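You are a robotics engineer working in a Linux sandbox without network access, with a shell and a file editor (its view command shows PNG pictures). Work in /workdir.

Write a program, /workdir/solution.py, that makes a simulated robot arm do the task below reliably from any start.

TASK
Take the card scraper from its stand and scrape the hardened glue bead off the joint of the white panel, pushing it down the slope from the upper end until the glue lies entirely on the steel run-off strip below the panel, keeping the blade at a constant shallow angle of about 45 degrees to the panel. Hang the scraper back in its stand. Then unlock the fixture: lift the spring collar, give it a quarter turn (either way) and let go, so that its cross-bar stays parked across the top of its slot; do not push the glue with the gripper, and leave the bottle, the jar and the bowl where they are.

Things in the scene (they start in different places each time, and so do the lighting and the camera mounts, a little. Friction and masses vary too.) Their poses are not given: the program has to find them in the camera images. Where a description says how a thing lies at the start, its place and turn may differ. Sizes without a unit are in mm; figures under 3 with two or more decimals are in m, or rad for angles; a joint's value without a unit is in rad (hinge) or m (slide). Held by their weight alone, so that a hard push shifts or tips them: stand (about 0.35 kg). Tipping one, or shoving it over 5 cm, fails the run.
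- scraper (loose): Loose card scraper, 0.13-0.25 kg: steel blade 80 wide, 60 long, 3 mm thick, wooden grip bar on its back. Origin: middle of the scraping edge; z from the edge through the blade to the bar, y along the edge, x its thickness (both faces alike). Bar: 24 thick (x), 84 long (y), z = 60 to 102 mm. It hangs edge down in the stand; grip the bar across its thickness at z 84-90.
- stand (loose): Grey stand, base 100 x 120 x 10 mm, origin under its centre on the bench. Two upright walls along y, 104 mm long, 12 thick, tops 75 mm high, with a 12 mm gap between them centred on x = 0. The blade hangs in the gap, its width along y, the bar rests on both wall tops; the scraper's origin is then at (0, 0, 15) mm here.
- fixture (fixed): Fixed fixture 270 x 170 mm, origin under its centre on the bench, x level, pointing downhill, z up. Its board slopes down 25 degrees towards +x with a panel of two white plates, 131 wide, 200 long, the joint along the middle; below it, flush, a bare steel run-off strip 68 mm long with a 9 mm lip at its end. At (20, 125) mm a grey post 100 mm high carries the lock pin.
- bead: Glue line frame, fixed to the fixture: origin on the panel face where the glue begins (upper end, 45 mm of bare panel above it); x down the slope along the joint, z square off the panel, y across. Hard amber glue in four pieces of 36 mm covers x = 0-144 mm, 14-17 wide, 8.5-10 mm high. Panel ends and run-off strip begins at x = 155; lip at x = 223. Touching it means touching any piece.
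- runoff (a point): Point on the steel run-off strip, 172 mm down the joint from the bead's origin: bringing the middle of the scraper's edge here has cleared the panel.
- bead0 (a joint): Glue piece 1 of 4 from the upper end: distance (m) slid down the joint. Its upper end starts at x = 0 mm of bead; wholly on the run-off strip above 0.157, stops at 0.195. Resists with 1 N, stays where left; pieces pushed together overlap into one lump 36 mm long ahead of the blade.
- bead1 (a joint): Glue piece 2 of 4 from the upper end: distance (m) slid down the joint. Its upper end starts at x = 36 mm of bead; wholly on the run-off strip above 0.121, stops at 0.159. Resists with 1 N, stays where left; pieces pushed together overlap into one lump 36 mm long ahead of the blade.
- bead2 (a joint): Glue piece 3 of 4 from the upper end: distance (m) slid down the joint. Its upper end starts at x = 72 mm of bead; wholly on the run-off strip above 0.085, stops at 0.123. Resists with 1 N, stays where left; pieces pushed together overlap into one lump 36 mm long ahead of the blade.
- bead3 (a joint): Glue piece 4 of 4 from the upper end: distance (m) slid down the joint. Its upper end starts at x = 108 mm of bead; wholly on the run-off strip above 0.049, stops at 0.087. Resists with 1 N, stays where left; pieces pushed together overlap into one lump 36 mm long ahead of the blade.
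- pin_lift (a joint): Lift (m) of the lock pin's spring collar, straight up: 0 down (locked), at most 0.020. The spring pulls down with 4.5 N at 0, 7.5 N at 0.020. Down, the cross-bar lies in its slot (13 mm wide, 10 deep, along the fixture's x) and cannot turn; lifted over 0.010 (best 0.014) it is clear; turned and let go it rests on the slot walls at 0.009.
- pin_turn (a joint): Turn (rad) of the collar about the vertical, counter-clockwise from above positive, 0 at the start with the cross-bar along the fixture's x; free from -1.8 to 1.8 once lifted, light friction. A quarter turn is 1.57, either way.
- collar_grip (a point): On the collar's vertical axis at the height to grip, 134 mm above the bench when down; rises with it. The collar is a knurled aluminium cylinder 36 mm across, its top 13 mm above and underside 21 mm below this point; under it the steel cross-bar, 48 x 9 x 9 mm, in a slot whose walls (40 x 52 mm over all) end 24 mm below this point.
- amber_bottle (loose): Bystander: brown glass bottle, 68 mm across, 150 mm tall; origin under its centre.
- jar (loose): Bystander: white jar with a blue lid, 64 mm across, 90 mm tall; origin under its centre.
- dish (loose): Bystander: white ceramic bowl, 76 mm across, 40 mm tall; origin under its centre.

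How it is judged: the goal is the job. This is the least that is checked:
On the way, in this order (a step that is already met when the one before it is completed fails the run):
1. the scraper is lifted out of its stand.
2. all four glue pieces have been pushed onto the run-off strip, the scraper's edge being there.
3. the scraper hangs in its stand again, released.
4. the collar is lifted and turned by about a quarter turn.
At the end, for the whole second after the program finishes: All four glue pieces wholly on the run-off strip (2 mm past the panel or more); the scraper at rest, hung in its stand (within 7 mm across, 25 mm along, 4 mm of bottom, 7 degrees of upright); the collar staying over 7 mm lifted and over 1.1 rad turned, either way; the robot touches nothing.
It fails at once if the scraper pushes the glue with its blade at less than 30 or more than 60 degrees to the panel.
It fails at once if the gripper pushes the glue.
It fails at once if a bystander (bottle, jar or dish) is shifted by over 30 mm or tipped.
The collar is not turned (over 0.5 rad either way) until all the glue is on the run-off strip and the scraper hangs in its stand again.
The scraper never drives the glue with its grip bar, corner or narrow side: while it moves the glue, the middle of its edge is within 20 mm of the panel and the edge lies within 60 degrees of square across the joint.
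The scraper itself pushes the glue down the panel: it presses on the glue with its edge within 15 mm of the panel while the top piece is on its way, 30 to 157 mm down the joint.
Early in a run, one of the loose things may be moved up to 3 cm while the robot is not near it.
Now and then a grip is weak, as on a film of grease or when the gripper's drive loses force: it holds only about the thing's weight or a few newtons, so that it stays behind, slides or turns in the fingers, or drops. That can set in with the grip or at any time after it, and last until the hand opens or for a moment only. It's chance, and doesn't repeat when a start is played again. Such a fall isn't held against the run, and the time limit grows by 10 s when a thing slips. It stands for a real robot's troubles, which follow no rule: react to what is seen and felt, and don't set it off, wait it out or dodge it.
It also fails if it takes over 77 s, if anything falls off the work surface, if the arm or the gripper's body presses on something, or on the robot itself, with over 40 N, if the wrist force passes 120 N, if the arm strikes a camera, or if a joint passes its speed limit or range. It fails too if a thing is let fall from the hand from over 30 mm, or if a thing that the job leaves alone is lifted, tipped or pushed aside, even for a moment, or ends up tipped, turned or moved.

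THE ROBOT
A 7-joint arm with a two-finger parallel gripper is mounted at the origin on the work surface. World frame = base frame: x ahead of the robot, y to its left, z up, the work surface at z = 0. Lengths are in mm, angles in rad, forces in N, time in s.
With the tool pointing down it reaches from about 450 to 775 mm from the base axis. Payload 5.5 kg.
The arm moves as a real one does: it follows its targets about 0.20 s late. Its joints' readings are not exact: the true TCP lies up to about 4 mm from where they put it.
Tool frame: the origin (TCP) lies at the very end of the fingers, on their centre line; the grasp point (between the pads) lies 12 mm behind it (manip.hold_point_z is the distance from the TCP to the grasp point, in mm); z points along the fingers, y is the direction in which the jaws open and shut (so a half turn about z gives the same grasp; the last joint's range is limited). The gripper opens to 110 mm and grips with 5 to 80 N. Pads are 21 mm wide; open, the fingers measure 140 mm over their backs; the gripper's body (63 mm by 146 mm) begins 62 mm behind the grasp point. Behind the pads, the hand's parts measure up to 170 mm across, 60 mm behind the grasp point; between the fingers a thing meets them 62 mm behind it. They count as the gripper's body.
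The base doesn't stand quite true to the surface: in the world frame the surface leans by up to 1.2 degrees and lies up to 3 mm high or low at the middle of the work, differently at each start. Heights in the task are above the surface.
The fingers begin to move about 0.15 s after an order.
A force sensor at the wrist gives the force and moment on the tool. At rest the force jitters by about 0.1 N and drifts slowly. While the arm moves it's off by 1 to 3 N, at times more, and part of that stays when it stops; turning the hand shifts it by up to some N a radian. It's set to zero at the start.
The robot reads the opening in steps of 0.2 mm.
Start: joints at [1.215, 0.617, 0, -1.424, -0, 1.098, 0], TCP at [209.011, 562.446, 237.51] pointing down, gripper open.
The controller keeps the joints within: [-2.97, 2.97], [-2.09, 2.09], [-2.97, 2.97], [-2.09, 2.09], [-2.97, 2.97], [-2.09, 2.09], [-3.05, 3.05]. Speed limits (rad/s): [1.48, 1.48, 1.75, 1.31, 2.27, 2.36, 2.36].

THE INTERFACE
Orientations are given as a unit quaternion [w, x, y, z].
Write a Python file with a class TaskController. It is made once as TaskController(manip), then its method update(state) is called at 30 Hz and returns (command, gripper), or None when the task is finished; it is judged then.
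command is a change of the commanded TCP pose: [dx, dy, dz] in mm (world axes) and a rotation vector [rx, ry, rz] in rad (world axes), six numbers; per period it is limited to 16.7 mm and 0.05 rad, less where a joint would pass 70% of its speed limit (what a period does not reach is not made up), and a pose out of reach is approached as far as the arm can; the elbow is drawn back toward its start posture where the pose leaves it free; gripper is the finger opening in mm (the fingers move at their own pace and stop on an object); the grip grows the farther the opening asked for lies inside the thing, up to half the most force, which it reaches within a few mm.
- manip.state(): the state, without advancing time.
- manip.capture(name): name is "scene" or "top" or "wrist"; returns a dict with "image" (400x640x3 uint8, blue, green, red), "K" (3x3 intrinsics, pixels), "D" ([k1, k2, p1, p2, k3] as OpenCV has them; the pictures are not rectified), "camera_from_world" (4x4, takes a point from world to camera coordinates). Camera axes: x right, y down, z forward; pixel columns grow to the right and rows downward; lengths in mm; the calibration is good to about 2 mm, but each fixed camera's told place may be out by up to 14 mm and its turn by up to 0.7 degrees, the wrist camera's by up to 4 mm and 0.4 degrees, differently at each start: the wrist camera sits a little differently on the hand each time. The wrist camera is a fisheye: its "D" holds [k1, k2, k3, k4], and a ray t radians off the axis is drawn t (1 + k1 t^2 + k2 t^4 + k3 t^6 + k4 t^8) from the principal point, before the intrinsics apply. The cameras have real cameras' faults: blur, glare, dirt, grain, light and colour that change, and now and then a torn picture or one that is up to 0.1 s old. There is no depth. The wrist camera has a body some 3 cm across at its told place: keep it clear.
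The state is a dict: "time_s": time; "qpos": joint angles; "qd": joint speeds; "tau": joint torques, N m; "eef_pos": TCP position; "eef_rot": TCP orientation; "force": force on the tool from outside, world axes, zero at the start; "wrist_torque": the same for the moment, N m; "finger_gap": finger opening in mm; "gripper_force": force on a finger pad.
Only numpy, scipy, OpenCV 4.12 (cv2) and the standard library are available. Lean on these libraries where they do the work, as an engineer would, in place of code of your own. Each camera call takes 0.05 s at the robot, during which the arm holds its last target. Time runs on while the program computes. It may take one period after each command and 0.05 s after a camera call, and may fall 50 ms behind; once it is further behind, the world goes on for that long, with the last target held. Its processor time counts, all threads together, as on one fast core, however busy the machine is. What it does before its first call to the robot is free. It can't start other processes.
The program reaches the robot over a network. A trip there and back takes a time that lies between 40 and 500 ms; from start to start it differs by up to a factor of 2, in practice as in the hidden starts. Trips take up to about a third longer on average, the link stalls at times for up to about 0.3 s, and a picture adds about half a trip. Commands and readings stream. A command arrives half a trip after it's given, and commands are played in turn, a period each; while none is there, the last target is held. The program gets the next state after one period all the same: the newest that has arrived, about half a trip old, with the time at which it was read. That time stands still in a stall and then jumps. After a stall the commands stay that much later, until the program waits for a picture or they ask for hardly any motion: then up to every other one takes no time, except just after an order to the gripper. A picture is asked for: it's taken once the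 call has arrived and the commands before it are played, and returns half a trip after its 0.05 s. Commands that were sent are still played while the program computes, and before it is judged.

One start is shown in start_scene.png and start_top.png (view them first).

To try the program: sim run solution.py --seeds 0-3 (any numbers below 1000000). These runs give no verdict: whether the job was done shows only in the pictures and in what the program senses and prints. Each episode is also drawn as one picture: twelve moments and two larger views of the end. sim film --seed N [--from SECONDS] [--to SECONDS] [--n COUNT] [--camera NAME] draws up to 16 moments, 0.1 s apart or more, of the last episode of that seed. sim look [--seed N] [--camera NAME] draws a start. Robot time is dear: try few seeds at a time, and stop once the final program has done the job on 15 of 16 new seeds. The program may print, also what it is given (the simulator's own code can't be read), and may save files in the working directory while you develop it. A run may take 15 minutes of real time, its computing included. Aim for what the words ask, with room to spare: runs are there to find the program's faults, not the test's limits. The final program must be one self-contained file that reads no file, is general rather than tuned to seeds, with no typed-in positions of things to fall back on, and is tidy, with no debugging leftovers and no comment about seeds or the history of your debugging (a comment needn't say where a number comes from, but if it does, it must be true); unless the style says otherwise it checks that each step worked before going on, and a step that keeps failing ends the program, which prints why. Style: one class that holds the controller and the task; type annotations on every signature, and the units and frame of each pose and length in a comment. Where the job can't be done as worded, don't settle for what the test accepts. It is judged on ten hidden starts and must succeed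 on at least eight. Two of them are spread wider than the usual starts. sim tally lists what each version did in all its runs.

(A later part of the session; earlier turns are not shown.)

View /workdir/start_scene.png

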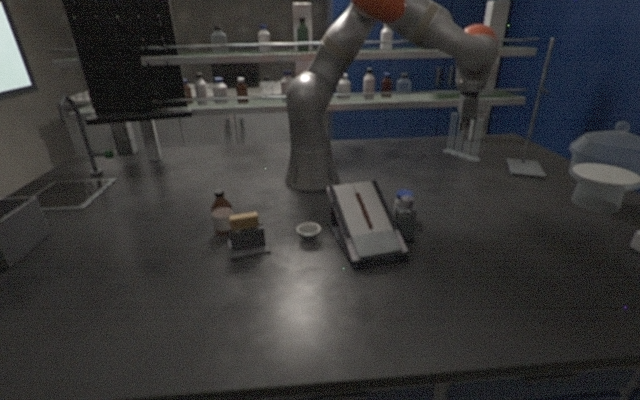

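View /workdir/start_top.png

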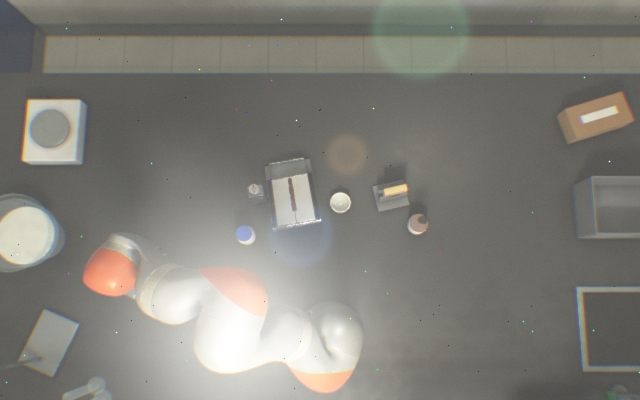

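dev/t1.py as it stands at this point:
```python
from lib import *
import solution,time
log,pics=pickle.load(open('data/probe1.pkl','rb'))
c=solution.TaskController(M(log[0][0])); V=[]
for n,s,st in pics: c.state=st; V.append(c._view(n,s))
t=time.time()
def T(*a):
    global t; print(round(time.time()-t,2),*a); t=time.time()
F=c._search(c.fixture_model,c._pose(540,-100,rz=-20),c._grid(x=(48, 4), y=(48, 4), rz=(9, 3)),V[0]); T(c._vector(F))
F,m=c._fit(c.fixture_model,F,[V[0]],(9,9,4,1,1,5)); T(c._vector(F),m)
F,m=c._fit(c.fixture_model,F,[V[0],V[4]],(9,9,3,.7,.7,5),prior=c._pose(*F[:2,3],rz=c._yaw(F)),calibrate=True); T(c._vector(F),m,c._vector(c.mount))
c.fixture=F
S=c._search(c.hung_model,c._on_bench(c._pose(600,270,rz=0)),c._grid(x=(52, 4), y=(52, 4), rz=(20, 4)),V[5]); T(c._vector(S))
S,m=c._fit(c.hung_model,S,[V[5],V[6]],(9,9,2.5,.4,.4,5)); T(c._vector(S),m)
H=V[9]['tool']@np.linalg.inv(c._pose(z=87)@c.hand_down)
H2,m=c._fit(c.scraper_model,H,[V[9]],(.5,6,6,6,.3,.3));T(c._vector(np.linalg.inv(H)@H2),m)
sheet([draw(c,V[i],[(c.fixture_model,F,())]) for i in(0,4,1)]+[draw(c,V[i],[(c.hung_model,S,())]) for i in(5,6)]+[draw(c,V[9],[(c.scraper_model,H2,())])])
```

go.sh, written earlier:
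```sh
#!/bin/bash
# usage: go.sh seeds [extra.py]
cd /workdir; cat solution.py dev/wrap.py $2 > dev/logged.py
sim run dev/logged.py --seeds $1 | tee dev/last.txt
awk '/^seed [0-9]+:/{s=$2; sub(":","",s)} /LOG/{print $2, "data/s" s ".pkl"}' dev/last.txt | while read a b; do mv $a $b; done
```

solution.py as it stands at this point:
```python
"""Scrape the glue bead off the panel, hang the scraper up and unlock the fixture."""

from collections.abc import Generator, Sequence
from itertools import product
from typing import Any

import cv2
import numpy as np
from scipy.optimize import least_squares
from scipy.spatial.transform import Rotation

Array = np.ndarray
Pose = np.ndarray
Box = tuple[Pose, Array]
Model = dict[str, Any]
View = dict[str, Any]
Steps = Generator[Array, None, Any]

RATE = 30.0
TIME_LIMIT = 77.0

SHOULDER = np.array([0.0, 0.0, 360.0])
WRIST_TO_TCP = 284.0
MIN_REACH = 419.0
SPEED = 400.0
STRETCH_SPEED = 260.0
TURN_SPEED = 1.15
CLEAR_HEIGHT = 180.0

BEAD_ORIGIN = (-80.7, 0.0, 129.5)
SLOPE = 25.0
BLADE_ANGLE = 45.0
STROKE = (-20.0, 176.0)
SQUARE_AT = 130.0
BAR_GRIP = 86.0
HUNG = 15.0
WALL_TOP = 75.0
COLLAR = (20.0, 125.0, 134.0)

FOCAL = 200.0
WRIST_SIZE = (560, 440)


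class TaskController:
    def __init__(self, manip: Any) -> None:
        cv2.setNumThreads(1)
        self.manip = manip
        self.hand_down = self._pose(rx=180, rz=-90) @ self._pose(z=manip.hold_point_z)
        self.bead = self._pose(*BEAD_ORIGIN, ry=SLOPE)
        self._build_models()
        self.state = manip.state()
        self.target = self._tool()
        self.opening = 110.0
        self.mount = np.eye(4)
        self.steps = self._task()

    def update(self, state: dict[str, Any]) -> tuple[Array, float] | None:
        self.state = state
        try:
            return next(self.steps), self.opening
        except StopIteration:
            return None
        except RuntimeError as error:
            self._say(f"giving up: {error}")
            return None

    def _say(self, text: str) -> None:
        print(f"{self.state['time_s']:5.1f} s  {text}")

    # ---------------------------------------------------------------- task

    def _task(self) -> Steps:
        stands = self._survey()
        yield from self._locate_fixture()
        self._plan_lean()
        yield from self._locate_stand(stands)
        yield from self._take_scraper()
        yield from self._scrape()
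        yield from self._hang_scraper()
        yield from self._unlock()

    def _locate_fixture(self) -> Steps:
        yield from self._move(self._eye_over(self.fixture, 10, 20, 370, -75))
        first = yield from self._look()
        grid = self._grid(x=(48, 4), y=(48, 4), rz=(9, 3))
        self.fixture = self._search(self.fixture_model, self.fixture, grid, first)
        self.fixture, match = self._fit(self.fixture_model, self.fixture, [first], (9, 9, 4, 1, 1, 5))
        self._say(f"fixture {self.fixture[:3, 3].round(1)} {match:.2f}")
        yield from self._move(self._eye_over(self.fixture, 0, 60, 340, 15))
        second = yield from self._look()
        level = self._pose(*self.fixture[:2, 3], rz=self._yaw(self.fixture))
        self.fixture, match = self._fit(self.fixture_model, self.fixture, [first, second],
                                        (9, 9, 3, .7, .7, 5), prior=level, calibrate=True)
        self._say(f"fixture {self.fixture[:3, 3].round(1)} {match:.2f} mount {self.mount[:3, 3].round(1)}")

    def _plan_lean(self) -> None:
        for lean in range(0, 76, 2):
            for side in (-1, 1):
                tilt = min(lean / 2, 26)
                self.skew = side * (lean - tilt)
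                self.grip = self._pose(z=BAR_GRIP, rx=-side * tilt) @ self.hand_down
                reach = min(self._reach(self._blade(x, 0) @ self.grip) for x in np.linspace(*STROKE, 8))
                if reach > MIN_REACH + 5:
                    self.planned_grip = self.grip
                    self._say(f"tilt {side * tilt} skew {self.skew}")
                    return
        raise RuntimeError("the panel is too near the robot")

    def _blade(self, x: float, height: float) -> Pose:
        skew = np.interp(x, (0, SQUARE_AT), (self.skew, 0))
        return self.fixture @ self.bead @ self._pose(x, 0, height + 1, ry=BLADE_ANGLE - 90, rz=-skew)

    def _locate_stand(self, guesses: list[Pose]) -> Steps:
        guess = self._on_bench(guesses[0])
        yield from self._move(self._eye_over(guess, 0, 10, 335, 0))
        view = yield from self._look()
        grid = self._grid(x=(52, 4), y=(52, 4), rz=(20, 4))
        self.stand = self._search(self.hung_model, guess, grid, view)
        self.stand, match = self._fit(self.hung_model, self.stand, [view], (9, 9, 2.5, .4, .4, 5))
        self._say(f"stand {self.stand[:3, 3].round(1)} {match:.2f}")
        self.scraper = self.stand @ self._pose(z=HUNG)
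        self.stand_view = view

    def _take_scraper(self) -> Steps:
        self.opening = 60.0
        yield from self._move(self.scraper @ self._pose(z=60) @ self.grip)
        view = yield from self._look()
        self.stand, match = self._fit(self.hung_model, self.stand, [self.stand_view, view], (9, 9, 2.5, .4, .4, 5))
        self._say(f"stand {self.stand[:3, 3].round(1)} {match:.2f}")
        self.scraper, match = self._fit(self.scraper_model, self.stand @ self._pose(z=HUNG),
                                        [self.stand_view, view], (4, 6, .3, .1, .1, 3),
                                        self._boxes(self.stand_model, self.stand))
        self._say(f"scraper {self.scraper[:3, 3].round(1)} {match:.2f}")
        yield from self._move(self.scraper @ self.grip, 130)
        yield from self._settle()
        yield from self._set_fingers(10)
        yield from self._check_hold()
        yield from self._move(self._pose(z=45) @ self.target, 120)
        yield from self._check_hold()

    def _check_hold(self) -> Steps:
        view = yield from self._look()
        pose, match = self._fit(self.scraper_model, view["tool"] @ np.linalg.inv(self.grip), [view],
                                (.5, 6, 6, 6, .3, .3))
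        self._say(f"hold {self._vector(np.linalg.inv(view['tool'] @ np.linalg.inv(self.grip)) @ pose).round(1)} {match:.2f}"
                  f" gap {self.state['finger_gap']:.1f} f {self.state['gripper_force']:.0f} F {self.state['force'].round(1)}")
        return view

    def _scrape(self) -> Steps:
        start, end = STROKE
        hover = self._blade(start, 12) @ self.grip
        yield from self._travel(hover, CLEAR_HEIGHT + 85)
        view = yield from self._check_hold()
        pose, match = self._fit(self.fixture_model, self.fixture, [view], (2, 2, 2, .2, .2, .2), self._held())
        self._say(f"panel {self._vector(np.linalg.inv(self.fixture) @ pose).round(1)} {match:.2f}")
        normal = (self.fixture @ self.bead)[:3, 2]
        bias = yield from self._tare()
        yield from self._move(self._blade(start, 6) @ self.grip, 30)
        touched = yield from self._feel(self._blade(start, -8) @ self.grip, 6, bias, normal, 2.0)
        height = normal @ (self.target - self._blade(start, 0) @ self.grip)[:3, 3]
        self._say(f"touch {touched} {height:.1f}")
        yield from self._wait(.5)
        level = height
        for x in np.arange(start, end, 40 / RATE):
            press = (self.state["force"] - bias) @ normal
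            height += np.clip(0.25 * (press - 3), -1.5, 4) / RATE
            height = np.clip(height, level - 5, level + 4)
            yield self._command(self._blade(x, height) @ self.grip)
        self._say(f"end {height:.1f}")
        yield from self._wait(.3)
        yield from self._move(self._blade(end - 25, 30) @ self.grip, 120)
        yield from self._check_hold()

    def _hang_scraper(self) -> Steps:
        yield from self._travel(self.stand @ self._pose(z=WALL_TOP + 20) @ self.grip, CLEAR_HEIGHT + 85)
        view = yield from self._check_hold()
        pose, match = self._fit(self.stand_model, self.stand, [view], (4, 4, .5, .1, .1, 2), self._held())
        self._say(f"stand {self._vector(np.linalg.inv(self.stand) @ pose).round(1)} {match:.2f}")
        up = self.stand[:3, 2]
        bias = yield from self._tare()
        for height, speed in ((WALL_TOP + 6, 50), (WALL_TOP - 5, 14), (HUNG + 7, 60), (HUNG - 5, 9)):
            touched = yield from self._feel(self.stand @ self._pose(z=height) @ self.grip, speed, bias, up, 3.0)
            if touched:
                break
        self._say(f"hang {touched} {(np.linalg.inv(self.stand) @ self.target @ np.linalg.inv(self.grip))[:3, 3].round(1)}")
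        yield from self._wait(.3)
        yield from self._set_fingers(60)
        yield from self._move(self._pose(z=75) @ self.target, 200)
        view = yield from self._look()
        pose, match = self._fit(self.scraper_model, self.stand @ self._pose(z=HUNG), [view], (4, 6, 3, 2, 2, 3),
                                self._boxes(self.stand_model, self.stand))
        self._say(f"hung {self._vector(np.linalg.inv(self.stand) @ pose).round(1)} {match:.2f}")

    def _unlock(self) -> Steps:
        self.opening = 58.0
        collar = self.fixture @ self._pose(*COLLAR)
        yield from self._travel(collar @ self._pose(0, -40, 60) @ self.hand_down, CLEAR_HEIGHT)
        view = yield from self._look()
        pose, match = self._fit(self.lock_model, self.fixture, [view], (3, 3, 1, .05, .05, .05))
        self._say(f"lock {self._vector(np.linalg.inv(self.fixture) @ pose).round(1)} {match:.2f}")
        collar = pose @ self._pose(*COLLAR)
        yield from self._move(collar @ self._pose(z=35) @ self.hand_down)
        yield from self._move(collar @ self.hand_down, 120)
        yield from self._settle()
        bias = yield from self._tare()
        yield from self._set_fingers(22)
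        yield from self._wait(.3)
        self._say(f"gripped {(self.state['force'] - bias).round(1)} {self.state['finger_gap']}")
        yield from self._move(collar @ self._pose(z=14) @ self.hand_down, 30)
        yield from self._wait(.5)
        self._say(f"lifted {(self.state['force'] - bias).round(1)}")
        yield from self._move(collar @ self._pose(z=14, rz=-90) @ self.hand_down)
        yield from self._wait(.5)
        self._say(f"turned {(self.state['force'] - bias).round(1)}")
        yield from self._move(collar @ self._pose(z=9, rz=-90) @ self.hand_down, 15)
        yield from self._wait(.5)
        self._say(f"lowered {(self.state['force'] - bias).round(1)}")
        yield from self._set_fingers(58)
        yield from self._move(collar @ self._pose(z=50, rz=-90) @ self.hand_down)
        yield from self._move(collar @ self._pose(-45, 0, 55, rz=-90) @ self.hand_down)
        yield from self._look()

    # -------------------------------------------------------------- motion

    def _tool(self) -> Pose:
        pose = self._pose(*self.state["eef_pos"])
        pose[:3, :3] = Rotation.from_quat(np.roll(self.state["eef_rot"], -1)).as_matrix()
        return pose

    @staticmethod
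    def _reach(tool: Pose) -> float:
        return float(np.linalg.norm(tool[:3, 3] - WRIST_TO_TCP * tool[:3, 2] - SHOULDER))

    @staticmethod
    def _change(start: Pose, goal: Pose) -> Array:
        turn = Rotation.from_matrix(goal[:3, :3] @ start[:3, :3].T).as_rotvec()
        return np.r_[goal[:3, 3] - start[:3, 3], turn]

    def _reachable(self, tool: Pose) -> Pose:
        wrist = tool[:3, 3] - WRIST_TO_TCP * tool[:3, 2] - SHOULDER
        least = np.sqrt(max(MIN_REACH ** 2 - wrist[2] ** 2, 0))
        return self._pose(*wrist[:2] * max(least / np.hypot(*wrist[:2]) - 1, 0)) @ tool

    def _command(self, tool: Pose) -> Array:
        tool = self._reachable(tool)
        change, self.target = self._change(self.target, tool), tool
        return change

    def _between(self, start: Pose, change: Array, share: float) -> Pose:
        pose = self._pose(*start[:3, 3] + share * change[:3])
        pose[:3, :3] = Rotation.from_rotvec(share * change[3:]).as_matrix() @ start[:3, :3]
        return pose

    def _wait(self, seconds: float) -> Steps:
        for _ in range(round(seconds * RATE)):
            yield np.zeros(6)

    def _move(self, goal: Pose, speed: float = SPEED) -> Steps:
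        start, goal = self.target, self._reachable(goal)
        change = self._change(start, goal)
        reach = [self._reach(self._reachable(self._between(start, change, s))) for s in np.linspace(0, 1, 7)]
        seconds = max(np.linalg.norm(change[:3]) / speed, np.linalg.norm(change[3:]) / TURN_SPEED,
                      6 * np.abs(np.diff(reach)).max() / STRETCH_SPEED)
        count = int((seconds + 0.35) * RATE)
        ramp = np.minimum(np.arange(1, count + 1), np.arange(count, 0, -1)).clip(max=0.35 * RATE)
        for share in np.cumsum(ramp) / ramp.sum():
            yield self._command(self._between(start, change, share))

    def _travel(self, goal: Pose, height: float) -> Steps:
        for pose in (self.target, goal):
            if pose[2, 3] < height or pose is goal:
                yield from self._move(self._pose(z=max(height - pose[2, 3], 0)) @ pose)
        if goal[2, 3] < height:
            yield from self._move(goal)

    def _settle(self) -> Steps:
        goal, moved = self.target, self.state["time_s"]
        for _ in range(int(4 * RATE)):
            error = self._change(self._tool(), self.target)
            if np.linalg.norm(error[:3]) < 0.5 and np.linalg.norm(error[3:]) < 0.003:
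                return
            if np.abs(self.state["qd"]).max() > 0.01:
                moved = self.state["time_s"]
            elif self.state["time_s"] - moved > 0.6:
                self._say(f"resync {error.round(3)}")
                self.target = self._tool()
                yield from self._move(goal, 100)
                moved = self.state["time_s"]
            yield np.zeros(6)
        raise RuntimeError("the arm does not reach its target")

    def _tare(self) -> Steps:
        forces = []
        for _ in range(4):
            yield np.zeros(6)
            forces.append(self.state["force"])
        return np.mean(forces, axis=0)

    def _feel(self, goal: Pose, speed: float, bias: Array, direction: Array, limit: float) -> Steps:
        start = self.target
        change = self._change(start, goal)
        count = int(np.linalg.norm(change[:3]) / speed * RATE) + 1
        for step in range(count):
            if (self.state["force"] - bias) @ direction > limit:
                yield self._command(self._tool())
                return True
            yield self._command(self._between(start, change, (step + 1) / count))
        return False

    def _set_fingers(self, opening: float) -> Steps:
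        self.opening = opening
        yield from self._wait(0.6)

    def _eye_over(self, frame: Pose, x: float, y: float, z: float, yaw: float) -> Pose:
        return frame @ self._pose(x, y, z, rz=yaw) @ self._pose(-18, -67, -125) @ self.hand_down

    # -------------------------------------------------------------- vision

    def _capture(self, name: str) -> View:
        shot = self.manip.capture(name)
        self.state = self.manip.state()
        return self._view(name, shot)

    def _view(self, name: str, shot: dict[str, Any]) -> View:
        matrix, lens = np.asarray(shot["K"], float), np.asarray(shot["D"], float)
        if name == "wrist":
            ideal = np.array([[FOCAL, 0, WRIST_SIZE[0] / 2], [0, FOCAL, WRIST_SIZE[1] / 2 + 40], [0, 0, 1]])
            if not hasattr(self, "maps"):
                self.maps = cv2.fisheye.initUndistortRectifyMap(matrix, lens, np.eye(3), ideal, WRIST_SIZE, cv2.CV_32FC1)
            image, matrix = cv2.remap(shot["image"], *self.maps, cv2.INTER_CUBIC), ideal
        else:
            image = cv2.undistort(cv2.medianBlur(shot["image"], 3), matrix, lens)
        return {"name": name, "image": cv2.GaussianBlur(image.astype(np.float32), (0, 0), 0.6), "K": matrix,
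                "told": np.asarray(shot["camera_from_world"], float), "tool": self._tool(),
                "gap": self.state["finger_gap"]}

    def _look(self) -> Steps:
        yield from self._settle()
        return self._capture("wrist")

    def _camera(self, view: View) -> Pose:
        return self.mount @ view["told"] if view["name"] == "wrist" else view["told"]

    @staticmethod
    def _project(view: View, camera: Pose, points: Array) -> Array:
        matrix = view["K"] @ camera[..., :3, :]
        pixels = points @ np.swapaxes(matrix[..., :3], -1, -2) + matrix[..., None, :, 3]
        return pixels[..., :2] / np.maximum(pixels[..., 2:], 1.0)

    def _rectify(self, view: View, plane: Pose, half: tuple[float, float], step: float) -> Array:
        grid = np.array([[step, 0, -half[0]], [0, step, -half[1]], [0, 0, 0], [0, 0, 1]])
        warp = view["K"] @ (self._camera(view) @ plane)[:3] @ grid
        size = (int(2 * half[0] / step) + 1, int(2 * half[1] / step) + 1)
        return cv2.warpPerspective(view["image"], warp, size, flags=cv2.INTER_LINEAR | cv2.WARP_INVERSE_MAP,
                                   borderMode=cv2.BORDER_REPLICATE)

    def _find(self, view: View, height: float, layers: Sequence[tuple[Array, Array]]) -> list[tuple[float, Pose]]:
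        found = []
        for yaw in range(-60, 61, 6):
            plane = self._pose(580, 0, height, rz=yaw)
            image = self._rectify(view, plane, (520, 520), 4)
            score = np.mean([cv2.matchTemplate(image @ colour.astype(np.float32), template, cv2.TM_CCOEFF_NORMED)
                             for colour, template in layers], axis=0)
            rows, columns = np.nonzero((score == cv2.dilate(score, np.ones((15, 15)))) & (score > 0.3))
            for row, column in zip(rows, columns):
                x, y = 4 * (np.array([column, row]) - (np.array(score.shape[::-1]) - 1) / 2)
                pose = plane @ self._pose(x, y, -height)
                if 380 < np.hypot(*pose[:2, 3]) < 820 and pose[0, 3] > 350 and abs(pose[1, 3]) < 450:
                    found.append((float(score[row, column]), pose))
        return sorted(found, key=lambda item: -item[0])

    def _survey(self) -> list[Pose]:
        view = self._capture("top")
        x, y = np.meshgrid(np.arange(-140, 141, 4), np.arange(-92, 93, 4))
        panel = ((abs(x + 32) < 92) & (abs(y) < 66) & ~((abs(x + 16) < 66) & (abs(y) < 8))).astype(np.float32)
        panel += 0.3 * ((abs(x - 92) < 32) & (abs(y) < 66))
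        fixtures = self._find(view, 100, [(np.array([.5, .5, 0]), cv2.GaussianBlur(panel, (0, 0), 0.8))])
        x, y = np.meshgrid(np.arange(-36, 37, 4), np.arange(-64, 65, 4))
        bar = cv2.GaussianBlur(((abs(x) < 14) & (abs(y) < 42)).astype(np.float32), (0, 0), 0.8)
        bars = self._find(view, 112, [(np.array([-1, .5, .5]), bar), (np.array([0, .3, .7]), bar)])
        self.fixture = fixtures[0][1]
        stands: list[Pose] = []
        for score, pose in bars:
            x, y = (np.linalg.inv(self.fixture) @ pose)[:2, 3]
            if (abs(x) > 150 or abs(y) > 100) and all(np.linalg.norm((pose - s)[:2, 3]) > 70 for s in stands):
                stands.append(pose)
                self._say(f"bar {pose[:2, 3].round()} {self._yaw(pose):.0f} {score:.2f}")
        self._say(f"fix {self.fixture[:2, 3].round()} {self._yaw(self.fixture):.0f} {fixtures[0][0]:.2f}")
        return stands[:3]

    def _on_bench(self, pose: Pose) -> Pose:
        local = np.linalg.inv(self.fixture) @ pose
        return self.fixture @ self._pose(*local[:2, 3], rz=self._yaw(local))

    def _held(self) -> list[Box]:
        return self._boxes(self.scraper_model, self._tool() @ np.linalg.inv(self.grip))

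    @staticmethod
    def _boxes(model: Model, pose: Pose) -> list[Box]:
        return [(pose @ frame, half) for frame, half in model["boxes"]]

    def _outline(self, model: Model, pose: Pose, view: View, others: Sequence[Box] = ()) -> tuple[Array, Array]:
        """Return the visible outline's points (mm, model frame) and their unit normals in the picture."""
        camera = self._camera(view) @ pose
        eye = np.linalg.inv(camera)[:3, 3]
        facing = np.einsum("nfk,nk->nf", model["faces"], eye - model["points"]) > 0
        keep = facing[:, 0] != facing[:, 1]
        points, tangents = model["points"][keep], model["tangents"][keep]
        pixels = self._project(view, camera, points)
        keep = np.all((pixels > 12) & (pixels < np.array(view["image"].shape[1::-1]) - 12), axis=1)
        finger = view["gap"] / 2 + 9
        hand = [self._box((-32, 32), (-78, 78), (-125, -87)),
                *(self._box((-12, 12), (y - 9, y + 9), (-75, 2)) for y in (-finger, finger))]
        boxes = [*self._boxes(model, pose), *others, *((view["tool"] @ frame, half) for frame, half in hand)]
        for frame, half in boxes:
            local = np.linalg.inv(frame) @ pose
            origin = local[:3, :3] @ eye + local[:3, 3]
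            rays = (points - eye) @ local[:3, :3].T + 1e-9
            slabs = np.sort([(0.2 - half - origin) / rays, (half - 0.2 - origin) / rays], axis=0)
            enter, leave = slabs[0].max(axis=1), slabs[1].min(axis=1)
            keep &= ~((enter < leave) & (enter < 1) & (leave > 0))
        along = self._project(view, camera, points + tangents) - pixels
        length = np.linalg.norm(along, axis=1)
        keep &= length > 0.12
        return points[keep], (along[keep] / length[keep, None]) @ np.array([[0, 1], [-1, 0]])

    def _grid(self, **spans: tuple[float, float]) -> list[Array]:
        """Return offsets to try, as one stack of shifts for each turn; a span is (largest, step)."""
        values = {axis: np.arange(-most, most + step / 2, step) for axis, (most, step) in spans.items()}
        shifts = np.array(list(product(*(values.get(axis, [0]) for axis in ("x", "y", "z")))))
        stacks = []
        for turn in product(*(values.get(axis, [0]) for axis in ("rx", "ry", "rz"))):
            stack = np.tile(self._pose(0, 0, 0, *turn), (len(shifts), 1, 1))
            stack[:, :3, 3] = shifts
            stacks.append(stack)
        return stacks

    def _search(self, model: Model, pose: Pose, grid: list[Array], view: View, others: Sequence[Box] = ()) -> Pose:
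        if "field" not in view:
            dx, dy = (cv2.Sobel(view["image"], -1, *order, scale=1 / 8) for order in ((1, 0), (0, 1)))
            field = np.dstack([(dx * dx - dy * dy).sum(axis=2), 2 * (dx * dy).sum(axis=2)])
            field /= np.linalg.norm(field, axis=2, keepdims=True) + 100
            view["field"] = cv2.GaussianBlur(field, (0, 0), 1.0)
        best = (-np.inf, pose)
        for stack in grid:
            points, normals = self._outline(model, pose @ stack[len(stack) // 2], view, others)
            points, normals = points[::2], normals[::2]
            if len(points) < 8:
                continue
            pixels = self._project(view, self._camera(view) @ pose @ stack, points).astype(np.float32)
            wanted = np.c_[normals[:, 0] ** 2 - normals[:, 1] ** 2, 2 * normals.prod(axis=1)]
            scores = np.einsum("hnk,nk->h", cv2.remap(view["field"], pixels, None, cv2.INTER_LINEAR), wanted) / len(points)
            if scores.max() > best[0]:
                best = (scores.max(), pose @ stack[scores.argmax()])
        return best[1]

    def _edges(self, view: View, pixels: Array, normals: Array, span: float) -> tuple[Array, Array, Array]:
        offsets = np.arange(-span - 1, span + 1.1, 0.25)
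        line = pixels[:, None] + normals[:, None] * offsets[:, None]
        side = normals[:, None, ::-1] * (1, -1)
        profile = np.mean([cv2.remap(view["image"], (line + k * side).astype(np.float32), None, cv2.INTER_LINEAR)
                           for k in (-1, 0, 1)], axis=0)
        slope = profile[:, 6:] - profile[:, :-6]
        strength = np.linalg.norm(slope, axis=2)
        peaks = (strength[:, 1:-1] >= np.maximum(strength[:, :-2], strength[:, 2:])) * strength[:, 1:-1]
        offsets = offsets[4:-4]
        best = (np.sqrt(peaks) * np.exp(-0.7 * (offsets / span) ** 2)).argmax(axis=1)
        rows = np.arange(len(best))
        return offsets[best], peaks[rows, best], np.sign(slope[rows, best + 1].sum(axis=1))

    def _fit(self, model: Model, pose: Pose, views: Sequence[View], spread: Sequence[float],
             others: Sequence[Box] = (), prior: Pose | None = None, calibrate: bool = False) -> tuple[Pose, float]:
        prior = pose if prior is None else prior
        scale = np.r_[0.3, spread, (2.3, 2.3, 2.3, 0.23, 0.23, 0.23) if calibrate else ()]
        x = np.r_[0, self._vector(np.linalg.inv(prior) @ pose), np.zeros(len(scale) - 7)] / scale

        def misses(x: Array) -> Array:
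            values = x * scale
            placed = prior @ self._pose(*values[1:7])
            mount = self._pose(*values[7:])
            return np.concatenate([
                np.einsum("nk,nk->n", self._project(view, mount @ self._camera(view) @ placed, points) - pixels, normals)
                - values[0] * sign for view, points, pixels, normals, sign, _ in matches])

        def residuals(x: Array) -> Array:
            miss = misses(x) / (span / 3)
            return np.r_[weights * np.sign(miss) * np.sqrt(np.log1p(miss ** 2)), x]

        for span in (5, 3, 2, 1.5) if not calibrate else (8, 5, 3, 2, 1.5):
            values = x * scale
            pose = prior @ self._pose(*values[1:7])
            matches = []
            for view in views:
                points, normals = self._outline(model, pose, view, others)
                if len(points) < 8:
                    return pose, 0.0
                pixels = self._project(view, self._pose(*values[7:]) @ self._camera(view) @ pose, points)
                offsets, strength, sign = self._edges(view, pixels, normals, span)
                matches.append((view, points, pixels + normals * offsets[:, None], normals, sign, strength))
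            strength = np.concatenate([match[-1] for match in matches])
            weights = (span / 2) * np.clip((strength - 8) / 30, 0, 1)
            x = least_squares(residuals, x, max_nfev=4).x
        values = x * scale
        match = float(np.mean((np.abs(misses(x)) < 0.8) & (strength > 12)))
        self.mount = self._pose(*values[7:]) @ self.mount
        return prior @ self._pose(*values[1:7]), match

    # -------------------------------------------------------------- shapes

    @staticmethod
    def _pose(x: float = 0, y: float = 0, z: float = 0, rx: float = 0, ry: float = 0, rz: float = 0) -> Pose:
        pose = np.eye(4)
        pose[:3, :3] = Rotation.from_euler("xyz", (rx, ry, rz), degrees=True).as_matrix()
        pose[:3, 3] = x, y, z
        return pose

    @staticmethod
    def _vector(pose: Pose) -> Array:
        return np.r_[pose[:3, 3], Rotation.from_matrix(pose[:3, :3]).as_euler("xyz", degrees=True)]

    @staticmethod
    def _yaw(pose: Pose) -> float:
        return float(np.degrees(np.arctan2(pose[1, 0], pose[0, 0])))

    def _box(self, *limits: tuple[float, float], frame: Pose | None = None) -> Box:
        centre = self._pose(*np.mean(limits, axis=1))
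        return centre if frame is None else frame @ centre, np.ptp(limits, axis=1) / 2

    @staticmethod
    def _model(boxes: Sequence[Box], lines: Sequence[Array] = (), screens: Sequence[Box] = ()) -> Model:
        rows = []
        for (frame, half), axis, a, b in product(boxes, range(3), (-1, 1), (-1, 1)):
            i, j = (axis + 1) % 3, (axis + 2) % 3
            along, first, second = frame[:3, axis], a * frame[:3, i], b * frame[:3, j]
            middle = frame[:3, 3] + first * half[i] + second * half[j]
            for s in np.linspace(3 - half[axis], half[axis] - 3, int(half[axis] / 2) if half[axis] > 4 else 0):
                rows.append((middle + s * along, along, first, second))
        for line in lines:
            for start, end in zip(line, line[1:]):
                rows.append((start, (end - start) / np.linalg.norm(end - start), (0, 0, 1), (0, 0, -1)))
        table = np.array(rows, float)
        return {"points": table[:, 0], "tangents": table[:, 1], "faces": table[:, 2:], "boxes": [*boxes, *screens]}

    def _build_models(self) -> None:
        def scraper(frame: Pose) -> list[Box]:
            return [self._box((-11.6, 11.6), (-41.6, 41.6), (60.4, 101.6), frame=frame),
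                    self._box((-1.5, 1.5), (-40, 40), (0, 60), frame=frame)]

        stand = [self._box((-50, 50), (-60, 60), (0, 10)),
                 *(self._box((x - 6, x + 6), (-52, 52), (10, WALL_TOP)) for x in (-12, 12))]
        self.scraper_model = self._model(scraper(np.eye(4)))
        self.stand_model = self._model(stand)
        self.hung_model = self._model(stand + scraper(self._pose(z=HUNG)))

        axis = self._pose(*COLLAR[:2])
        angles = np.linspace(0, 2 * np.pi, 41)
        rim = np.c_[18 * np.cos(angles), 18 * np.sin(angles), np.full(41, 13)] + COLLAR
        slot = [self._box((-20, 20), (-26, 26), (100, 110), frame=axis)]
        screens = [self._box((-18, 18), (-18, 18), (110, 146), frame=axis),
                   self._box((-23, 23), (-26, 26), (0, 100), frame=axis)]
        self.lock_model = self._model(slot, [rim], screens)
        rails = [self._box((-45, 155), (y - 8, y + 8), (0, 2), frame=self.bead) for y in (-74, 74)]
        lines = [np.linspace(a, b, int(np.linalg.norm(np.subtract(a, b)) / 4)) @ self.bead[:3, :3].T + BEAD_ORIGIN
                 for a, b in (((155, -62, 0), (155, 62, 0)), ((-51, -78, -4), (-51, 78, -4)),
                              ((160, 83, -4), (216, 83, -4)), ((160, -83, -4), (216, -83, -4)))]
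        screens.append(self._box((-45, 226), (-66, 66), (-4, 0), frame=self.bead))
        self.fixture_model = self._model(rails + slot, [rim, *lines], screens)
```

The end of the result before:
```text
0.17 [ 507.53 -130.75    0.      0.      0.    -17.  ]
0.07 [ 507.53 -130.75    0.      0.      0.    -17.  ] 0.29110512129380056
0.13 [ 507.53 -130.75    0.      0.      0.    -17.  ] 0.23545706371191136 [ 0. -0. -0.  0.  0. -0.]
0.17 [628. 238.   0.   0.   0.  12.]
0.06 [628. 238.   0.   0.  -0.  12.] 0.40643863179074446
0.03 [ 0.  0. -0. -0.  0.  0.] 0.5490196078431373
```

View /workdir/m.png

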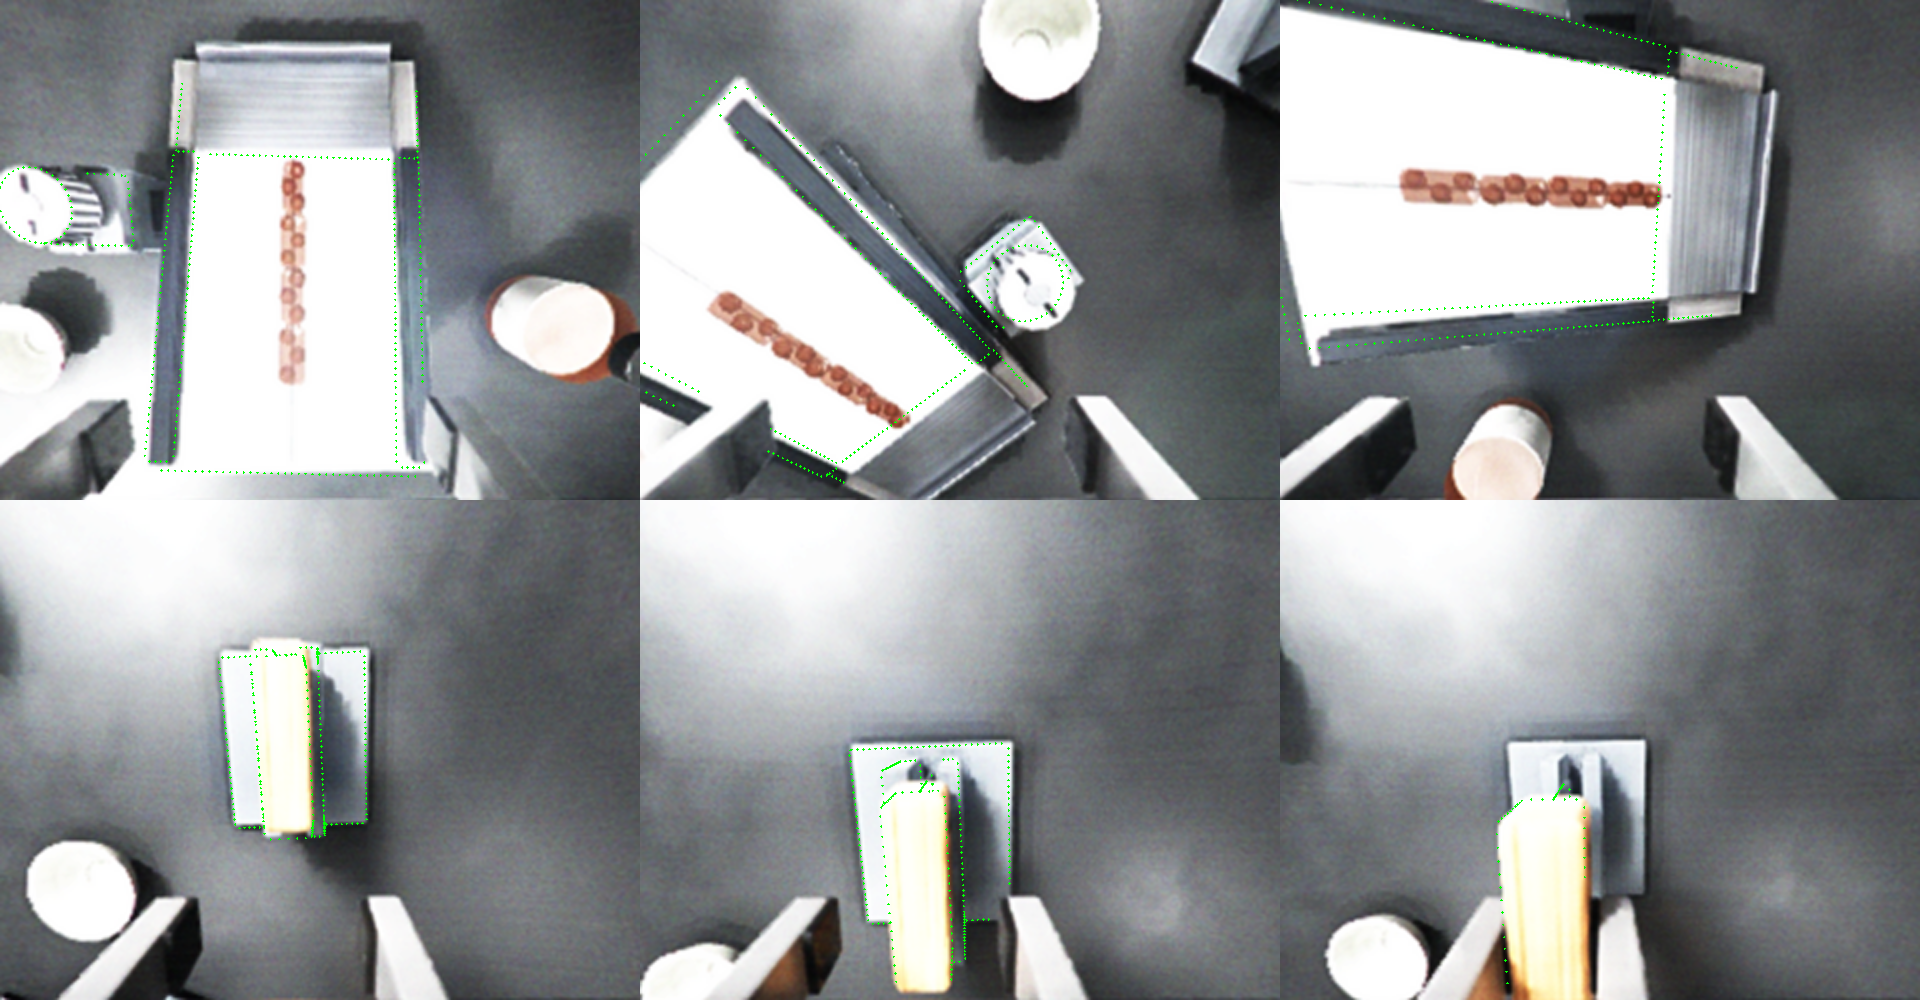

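```bash
cd /workdir; python3 - <<'E'
s=open('solution.py').read()
s=s.replace('least_squares(residuals, x, max_nfev=4).x','least_squares(lambda shifted: residuals(shifted - 1), x + 1, max_nfev=4).x - 1')
s=s.replace('cv2.GaussianBlur(field, (0, 0), 1.0)','cv2.GaussianBlur(field, (0, 0), 1.5)')
open('solution.py','w').write(s)
E
python3 dev/t1.py
```

View /workdir/m.png

```text
0.2 [ 515.04 -133.48    0.      0.      0.    -14.  ]
0.09 [ 511.46 -131.39    4.41    0.51   -0.27  -15.31] 0.7560975609756098
0.23 [ 514.36 -130.05    2.67    0.34   -0.11  -15.29] 0.7785515320334262 [ 2.24  2.93 -0.82  0.01  0.01 -0.04]
0.19 [627.98 241.97   5.     0.25  -0.26  12.  ]
0.13 [626.04 242.69   1.05  -0.1   -0.65  10.95] 0.6555323590814196
0.07 [-0.66 -0.93  4.16 -3.11 -0.27  0.16] 0.46938775510204084
```

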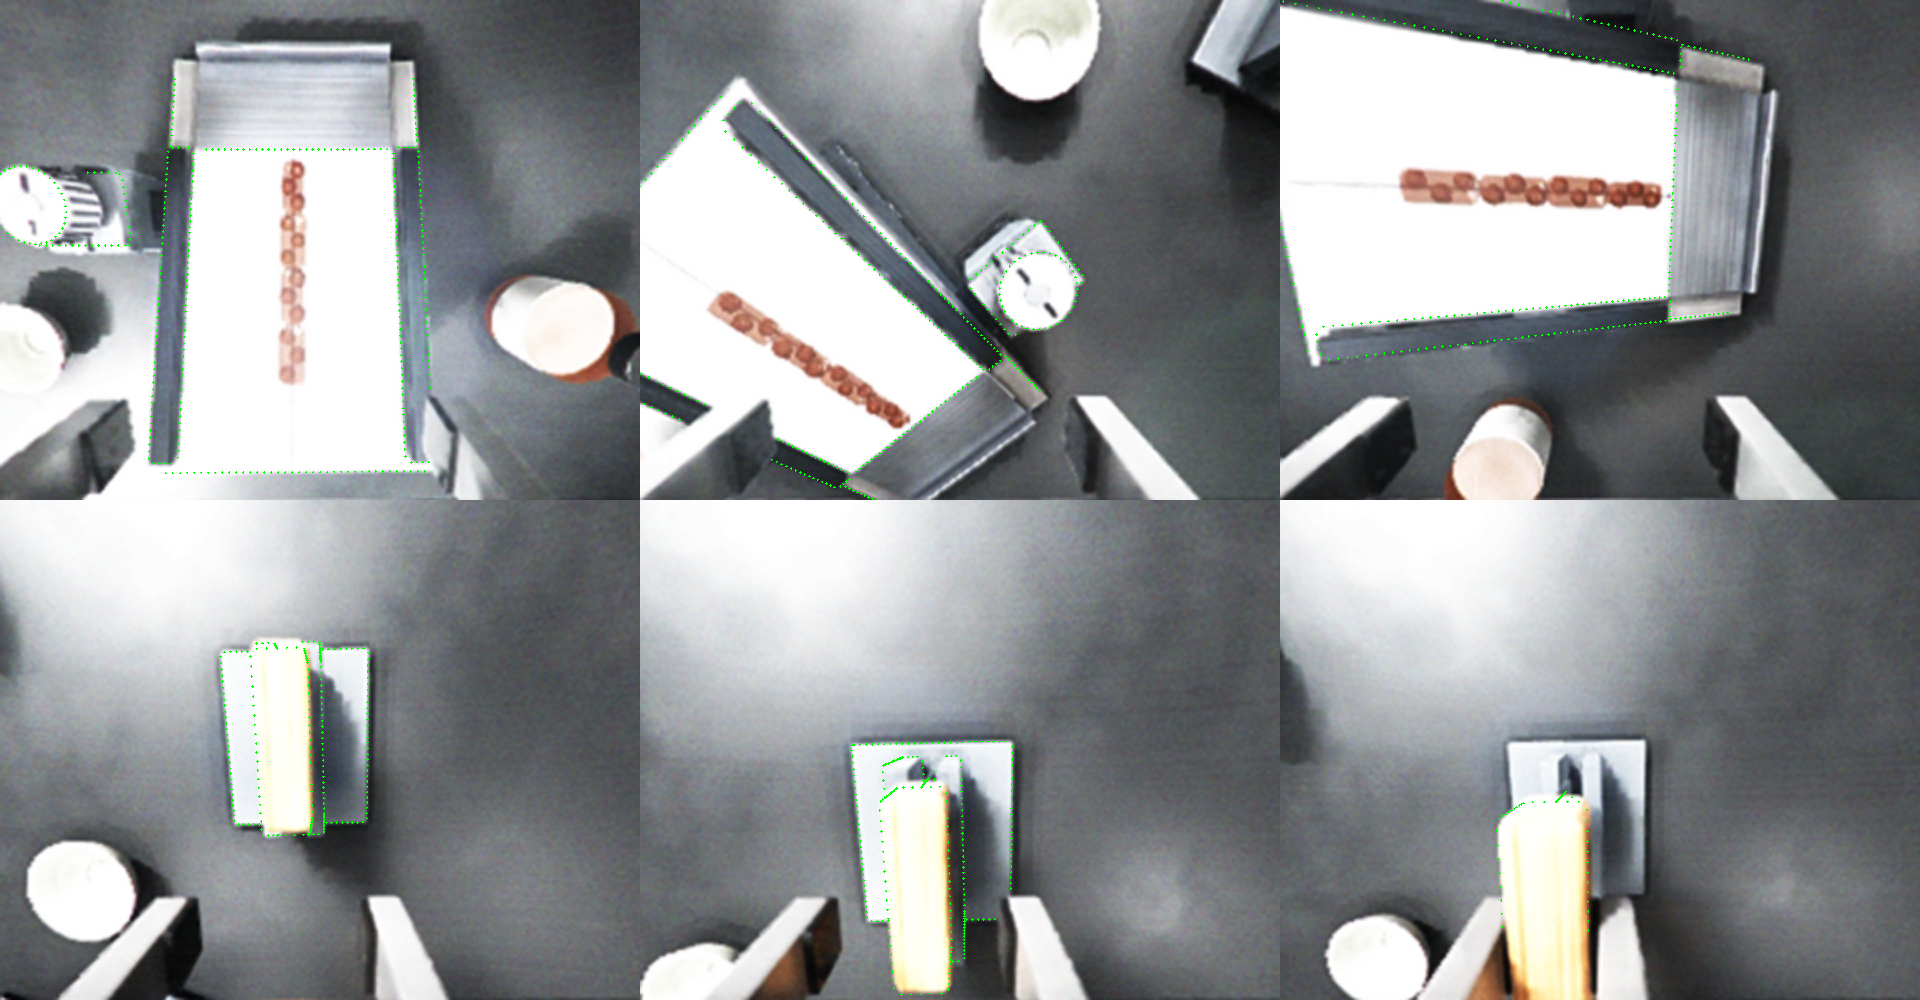

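```bash
cd /workdir; dev/go.sh 0-2
```

```text
seed 0: ran (33.67 s, 0.42 s of it while the program computed)
  peaks (forces smoothed over 0.04 s; joint_speed as a share of its limit): {'wrist_N': 8.42, 'joint_speed': 0.68}
  printed:
    LOG /workdir/data/run_473955836.pkl
      0.1 s  bar [633. 249.] 12 0.95
      0.1 s  bar [492.  97.] -60 0.63
      0.1 s  bar [ 374. -301.] 12 0.62
      0.1 s  bar [587. -10.] -36 0.57
      0.1 s  bar [ 690. -136.] -6 0.56
      0.1 s  bar [788. 112.] 0 0.41
      0.1 s  bar [698.  20.] -30 0.36
      0.1 s  bar [662. 405.] 54 0.33
      0.1 s  bar [ 768. -230.] 12 0.32
      0.1 s  bar [597. 364.] -18 0.31
      0.1 s  fix [ 513. -130.] -18 0.96
      3.1 s  fixture [ 512.  -131.5    4.2] 0.70
      5.5 s  fixture [ 514.6 -130.3    2.4] 0.76 mount [ 1.2  3.4 -0.5]
      5.5 s  tilt 23.0 skew 23.0
      7.4 s  stand [626.9 243.4   4.7] 0.66
      8.8 s  stand [626.6 243.5   4.1] 0.64
      8.8 s  scraper [625.6 247.1  19.2] 0.57
     10.8 s  hold [ 0.5  1.7 -0.7  1.9  0.5  0.1] 0.71 gap 23.8 f 40 F [-1.7 -0.4 -0. ]
     12.1 s  hold [ 0.2 -1.3 -2.5  0.8  0.2  0.2] 0.70 gap 23.8 f 40 F [-0.9 -0.2 -3. ]
     16.1 s  resync [-4.452e+00 -6.516e+00  2.100e-02 -5.000e-03 -7.000e-03 -1.500e-02]
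     16.9 s  hold [ 0.6  2.8 -3.3  2.7  0.2  0.1] 0.41 gap 23.8 f 40 F [ 0.8 -0.7 -3.2]
     16.9 s  panel [-1.   1.3  0.6 -0.4 -0.1 -0.5] 0.58
     18.7 s  touch True 1.2
     24.1 s  end 1.0
     25.6 s  hold [ 0.8  3.2  4.6 -0.3  0.4 -0.1] 0.65 gap 23.8 f 40 F [ 0.1 -0.1 -2.8]
     32.1 s  giving up: the arm does not reach its target
seed 1: ran (43.81 s, 0.45 s of it while the program computed)
  peaks (forces smoothed over 0.04 s; joint_speed as a share of its limit): {'wrist_N': 45.71, 'joint_speed': 0.64}
  printed:
    LOG /workdir/data/run_990492302.pkl
      0.1 s  bar [494. -11.] -6 0.95
      0.1 s  bar [553. 441.] 60 0.51
      0.1 s  bar [612. -56.] 0 0.50
      0.1 s  bar [ 675. -116.] -60 0.44
      0.1 s  bar [688. -40.] 36 0.43
      0.1 s  bar [ 472. -131.] 60 0.40
      0.1 s  bar [511. 108.] -6 0.33
      0.1 s  bar [380. 376.] 0 0.30
      0.1 s  fix [562. 295.] 12 0.93
      2.2 s  fixture [ 5.795e+02  2.752e+02 -5.000e-01] 0.73
      4.6 s  fixture [582.6 274.3  -0.7] 0.73 mount [-2.6  2.9  1.2]
      4.6 s  tilt -0.0 skew -0.0
      6.5 s  stand [514.4 -39.   -0.9] 0.77
      7.8 s  stand [514.3 -39.4  -1.5] 0.72
      7.8 s  scraper [514.5 -38.8  13.4] 0.80
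      9.7 s  hold [ 0.4  3.1 -1.   2.5  0.1 -0. ] 0.83 gap 23.8 f 40 F [-0.2  0.5  0.9]
     10.9 s  hold [ 0.2  3.2 -2.1  2.5  0.   0.1] 0.59 gap 23.8 f 40 F [ 0.6  0.5 -2.4]
     13.7 s  hold [ 0.3  3.1 -1.6  2.4  0.1  0.1] 0.87 gap 23.8 f 40 F [ 0.2  0.7 -1.9]
     13.7 s  panel [-0.3  0.6  1.8  0.1 -0.4 -0. ] 0.75
     15.5 s  touch True 0.7
     20.9 s  end 0.4
     22.4 s  hold [ 0.3  3.8 -1.4  2.9  0.1 -0. ] 0.83 gap 23.8 f 40 F [ 0.2  0.6 -1.9]
     25.3 s  hold [0.5 3.2 0.1 2.2 0.1 0. ] 0.83 gap 23.8 f 40 F [ 0.6  0.4 -2.2]
     25.3 s  stand [-0.3  0.   0.1  0.   0.  -0.2] 0.73
     28.4 s  hang True [-0.1  0.  14.8]
     30.6 s  hung [-1.1  3.3 13.6  2.7  0.7 -0.7] 0.77
     33.0 s  lock [ 0.1  0.5 -0.7  0.  -0.  -0. ] 0.77
     35.5 s  gripped [-7.5 -3.1  6.5] 35.64
     36.8 s  lifted [-4.  -0.7 -8.5]
     39.0 s  turned [-4.2 -1.7 -8.2]
     40.2 s  lowered [-11.   -7.9  19.2]
seed 2: ran (47.22 s, 0.37 s of it while the program computed)
  peaks (forces smoothed over 0.04 s; joint_speed as a share of its limit): {'wrist_N': 34.8, 'joint_speed': 0.69}
  printed:
    LOG /workdir/data/run_504242485.pkl
      0.1 s  bar [519. 286.] -24 0.95
      0.1 s  bar [413. -10.] 60 0.63
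      0.1 s  bar [654. -28.] 24 0.57
      0.1 s  bar [352. 284.] 60 0.55
      0.1 s  bar [ 409. -390.] -48 0.40
      0.1 s  bar [ 390. -119.] -60 0.38
      0.1 s  bar [805.  66.] -60 0.37
      0.1 s  bar [ 364. -250.] -60 0.36
      0.1 s  bar [793. 160.] 30 0.36
      0.1 s  bar [597. 168.] -42 0.35
      0.1 s  bar [ 501. -374.] -18 0.35
      0.1 s  bar [423. 127.] -18 0.34
      0.1 s  bar [640.  97.] 48 0.34
      0.1 s  bar [656. 275.] -30 0.33
      0.1 s  bar [725. 125.] -60 0.33
      0.1 s  bar [ 678. -378.] -60 0.33
      0.1 s  bar [ 575. -376.] -30 0.32
      0.1 s  bar [ 772. -233.] -36 0.31
      0.1 s  fix [ 595. -159.] -12 0.94
      3.1 s  fixture [ 583.3 -163.2   -1.6] 0.74
      5.5 s  fixture [ 586.7 -160.2   -1.3] 0.75 mount [1.2 3.3 1.7]
      5.5 s  tilt -10.0 skew -10.0
      7.5 s  stand [504.8 282.1   1.9] 0.83
      8.7 s  stand [504.6 282.    3.3] 0.89
      8.7 s  scraper [504.5 281.9  18.3] 0.94
     10.7 s  hold [-0.6  2.4 -3.8  2.4 -0.2  0.1] 0.90 gap 23.8 f 40 F [-0.2 -0.3  0.9]
     11.9 s  hold [-0.6  2.3 -2.6  2.3 -0.2  0.1] 0.85 gap 23.8 f 40 F [ 0.1 -0.2 -1.7]
     15.5 s  resync [-8.170e-01 -8.812e+00  5.700e-02 -0.000e+00 -8.000e-03  6.000e-03]
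     16.4 s  hold [ 0.1  1.7 -5.7  1.5  0.1 -0. ] 0.92 gap 23.8 f 40 F [ 0.  -0.  -1.3]
     16.4 s  panel [-0.3 -1.9  0.8  0.2 -0.4 -0.3] 0.76
     18.3 s  touch True 0.8
     23.7 s  end 0.1
     25.5 s  hold [ 0.1  1.9 -1.2  1.9 -0.   0.1] 0.87 gap 23.8 f 40 F [-0.3 -0.1 -1.5]
     28.8 s  hold [-0.6  1.7 -3.5  1.8 -0.2  0.1] 1.00 gap 23.8 f 40 F [ 0.3 -0.3 -1.4]
     28.8 s  stand [-0.3  0.1 -0.   0.  -0.1 -0.2] 0.89
     31.9 s  hang True [ 0.  -0.1 14.9]
     34.1 s  hung [-0.9  2.3 12.9  2.1  0.5 -0.4] 1.00
     36.5 s  lock [-0.6  0.9 -0.2  0.  -0.  -0. ] 0.69
     39.0 s  gripped [-1.3  0.2  1. ] 35.64
     40.4 s  lifted [ 1.4 -0.8 -8.5]
     42.5 s  turned [ 3.  -1.6 -8.2]
     43.7 s  lowered [-5.  -2.2 16.3]
seed 0 drawn, picture: /workdir/pics/film_5_0.png
seed 1 drawn, picture: /workdir/pics/film_5_1.png
seed 2 drawn, picture: /workdir/pics/film_5_2.png
3 run
```

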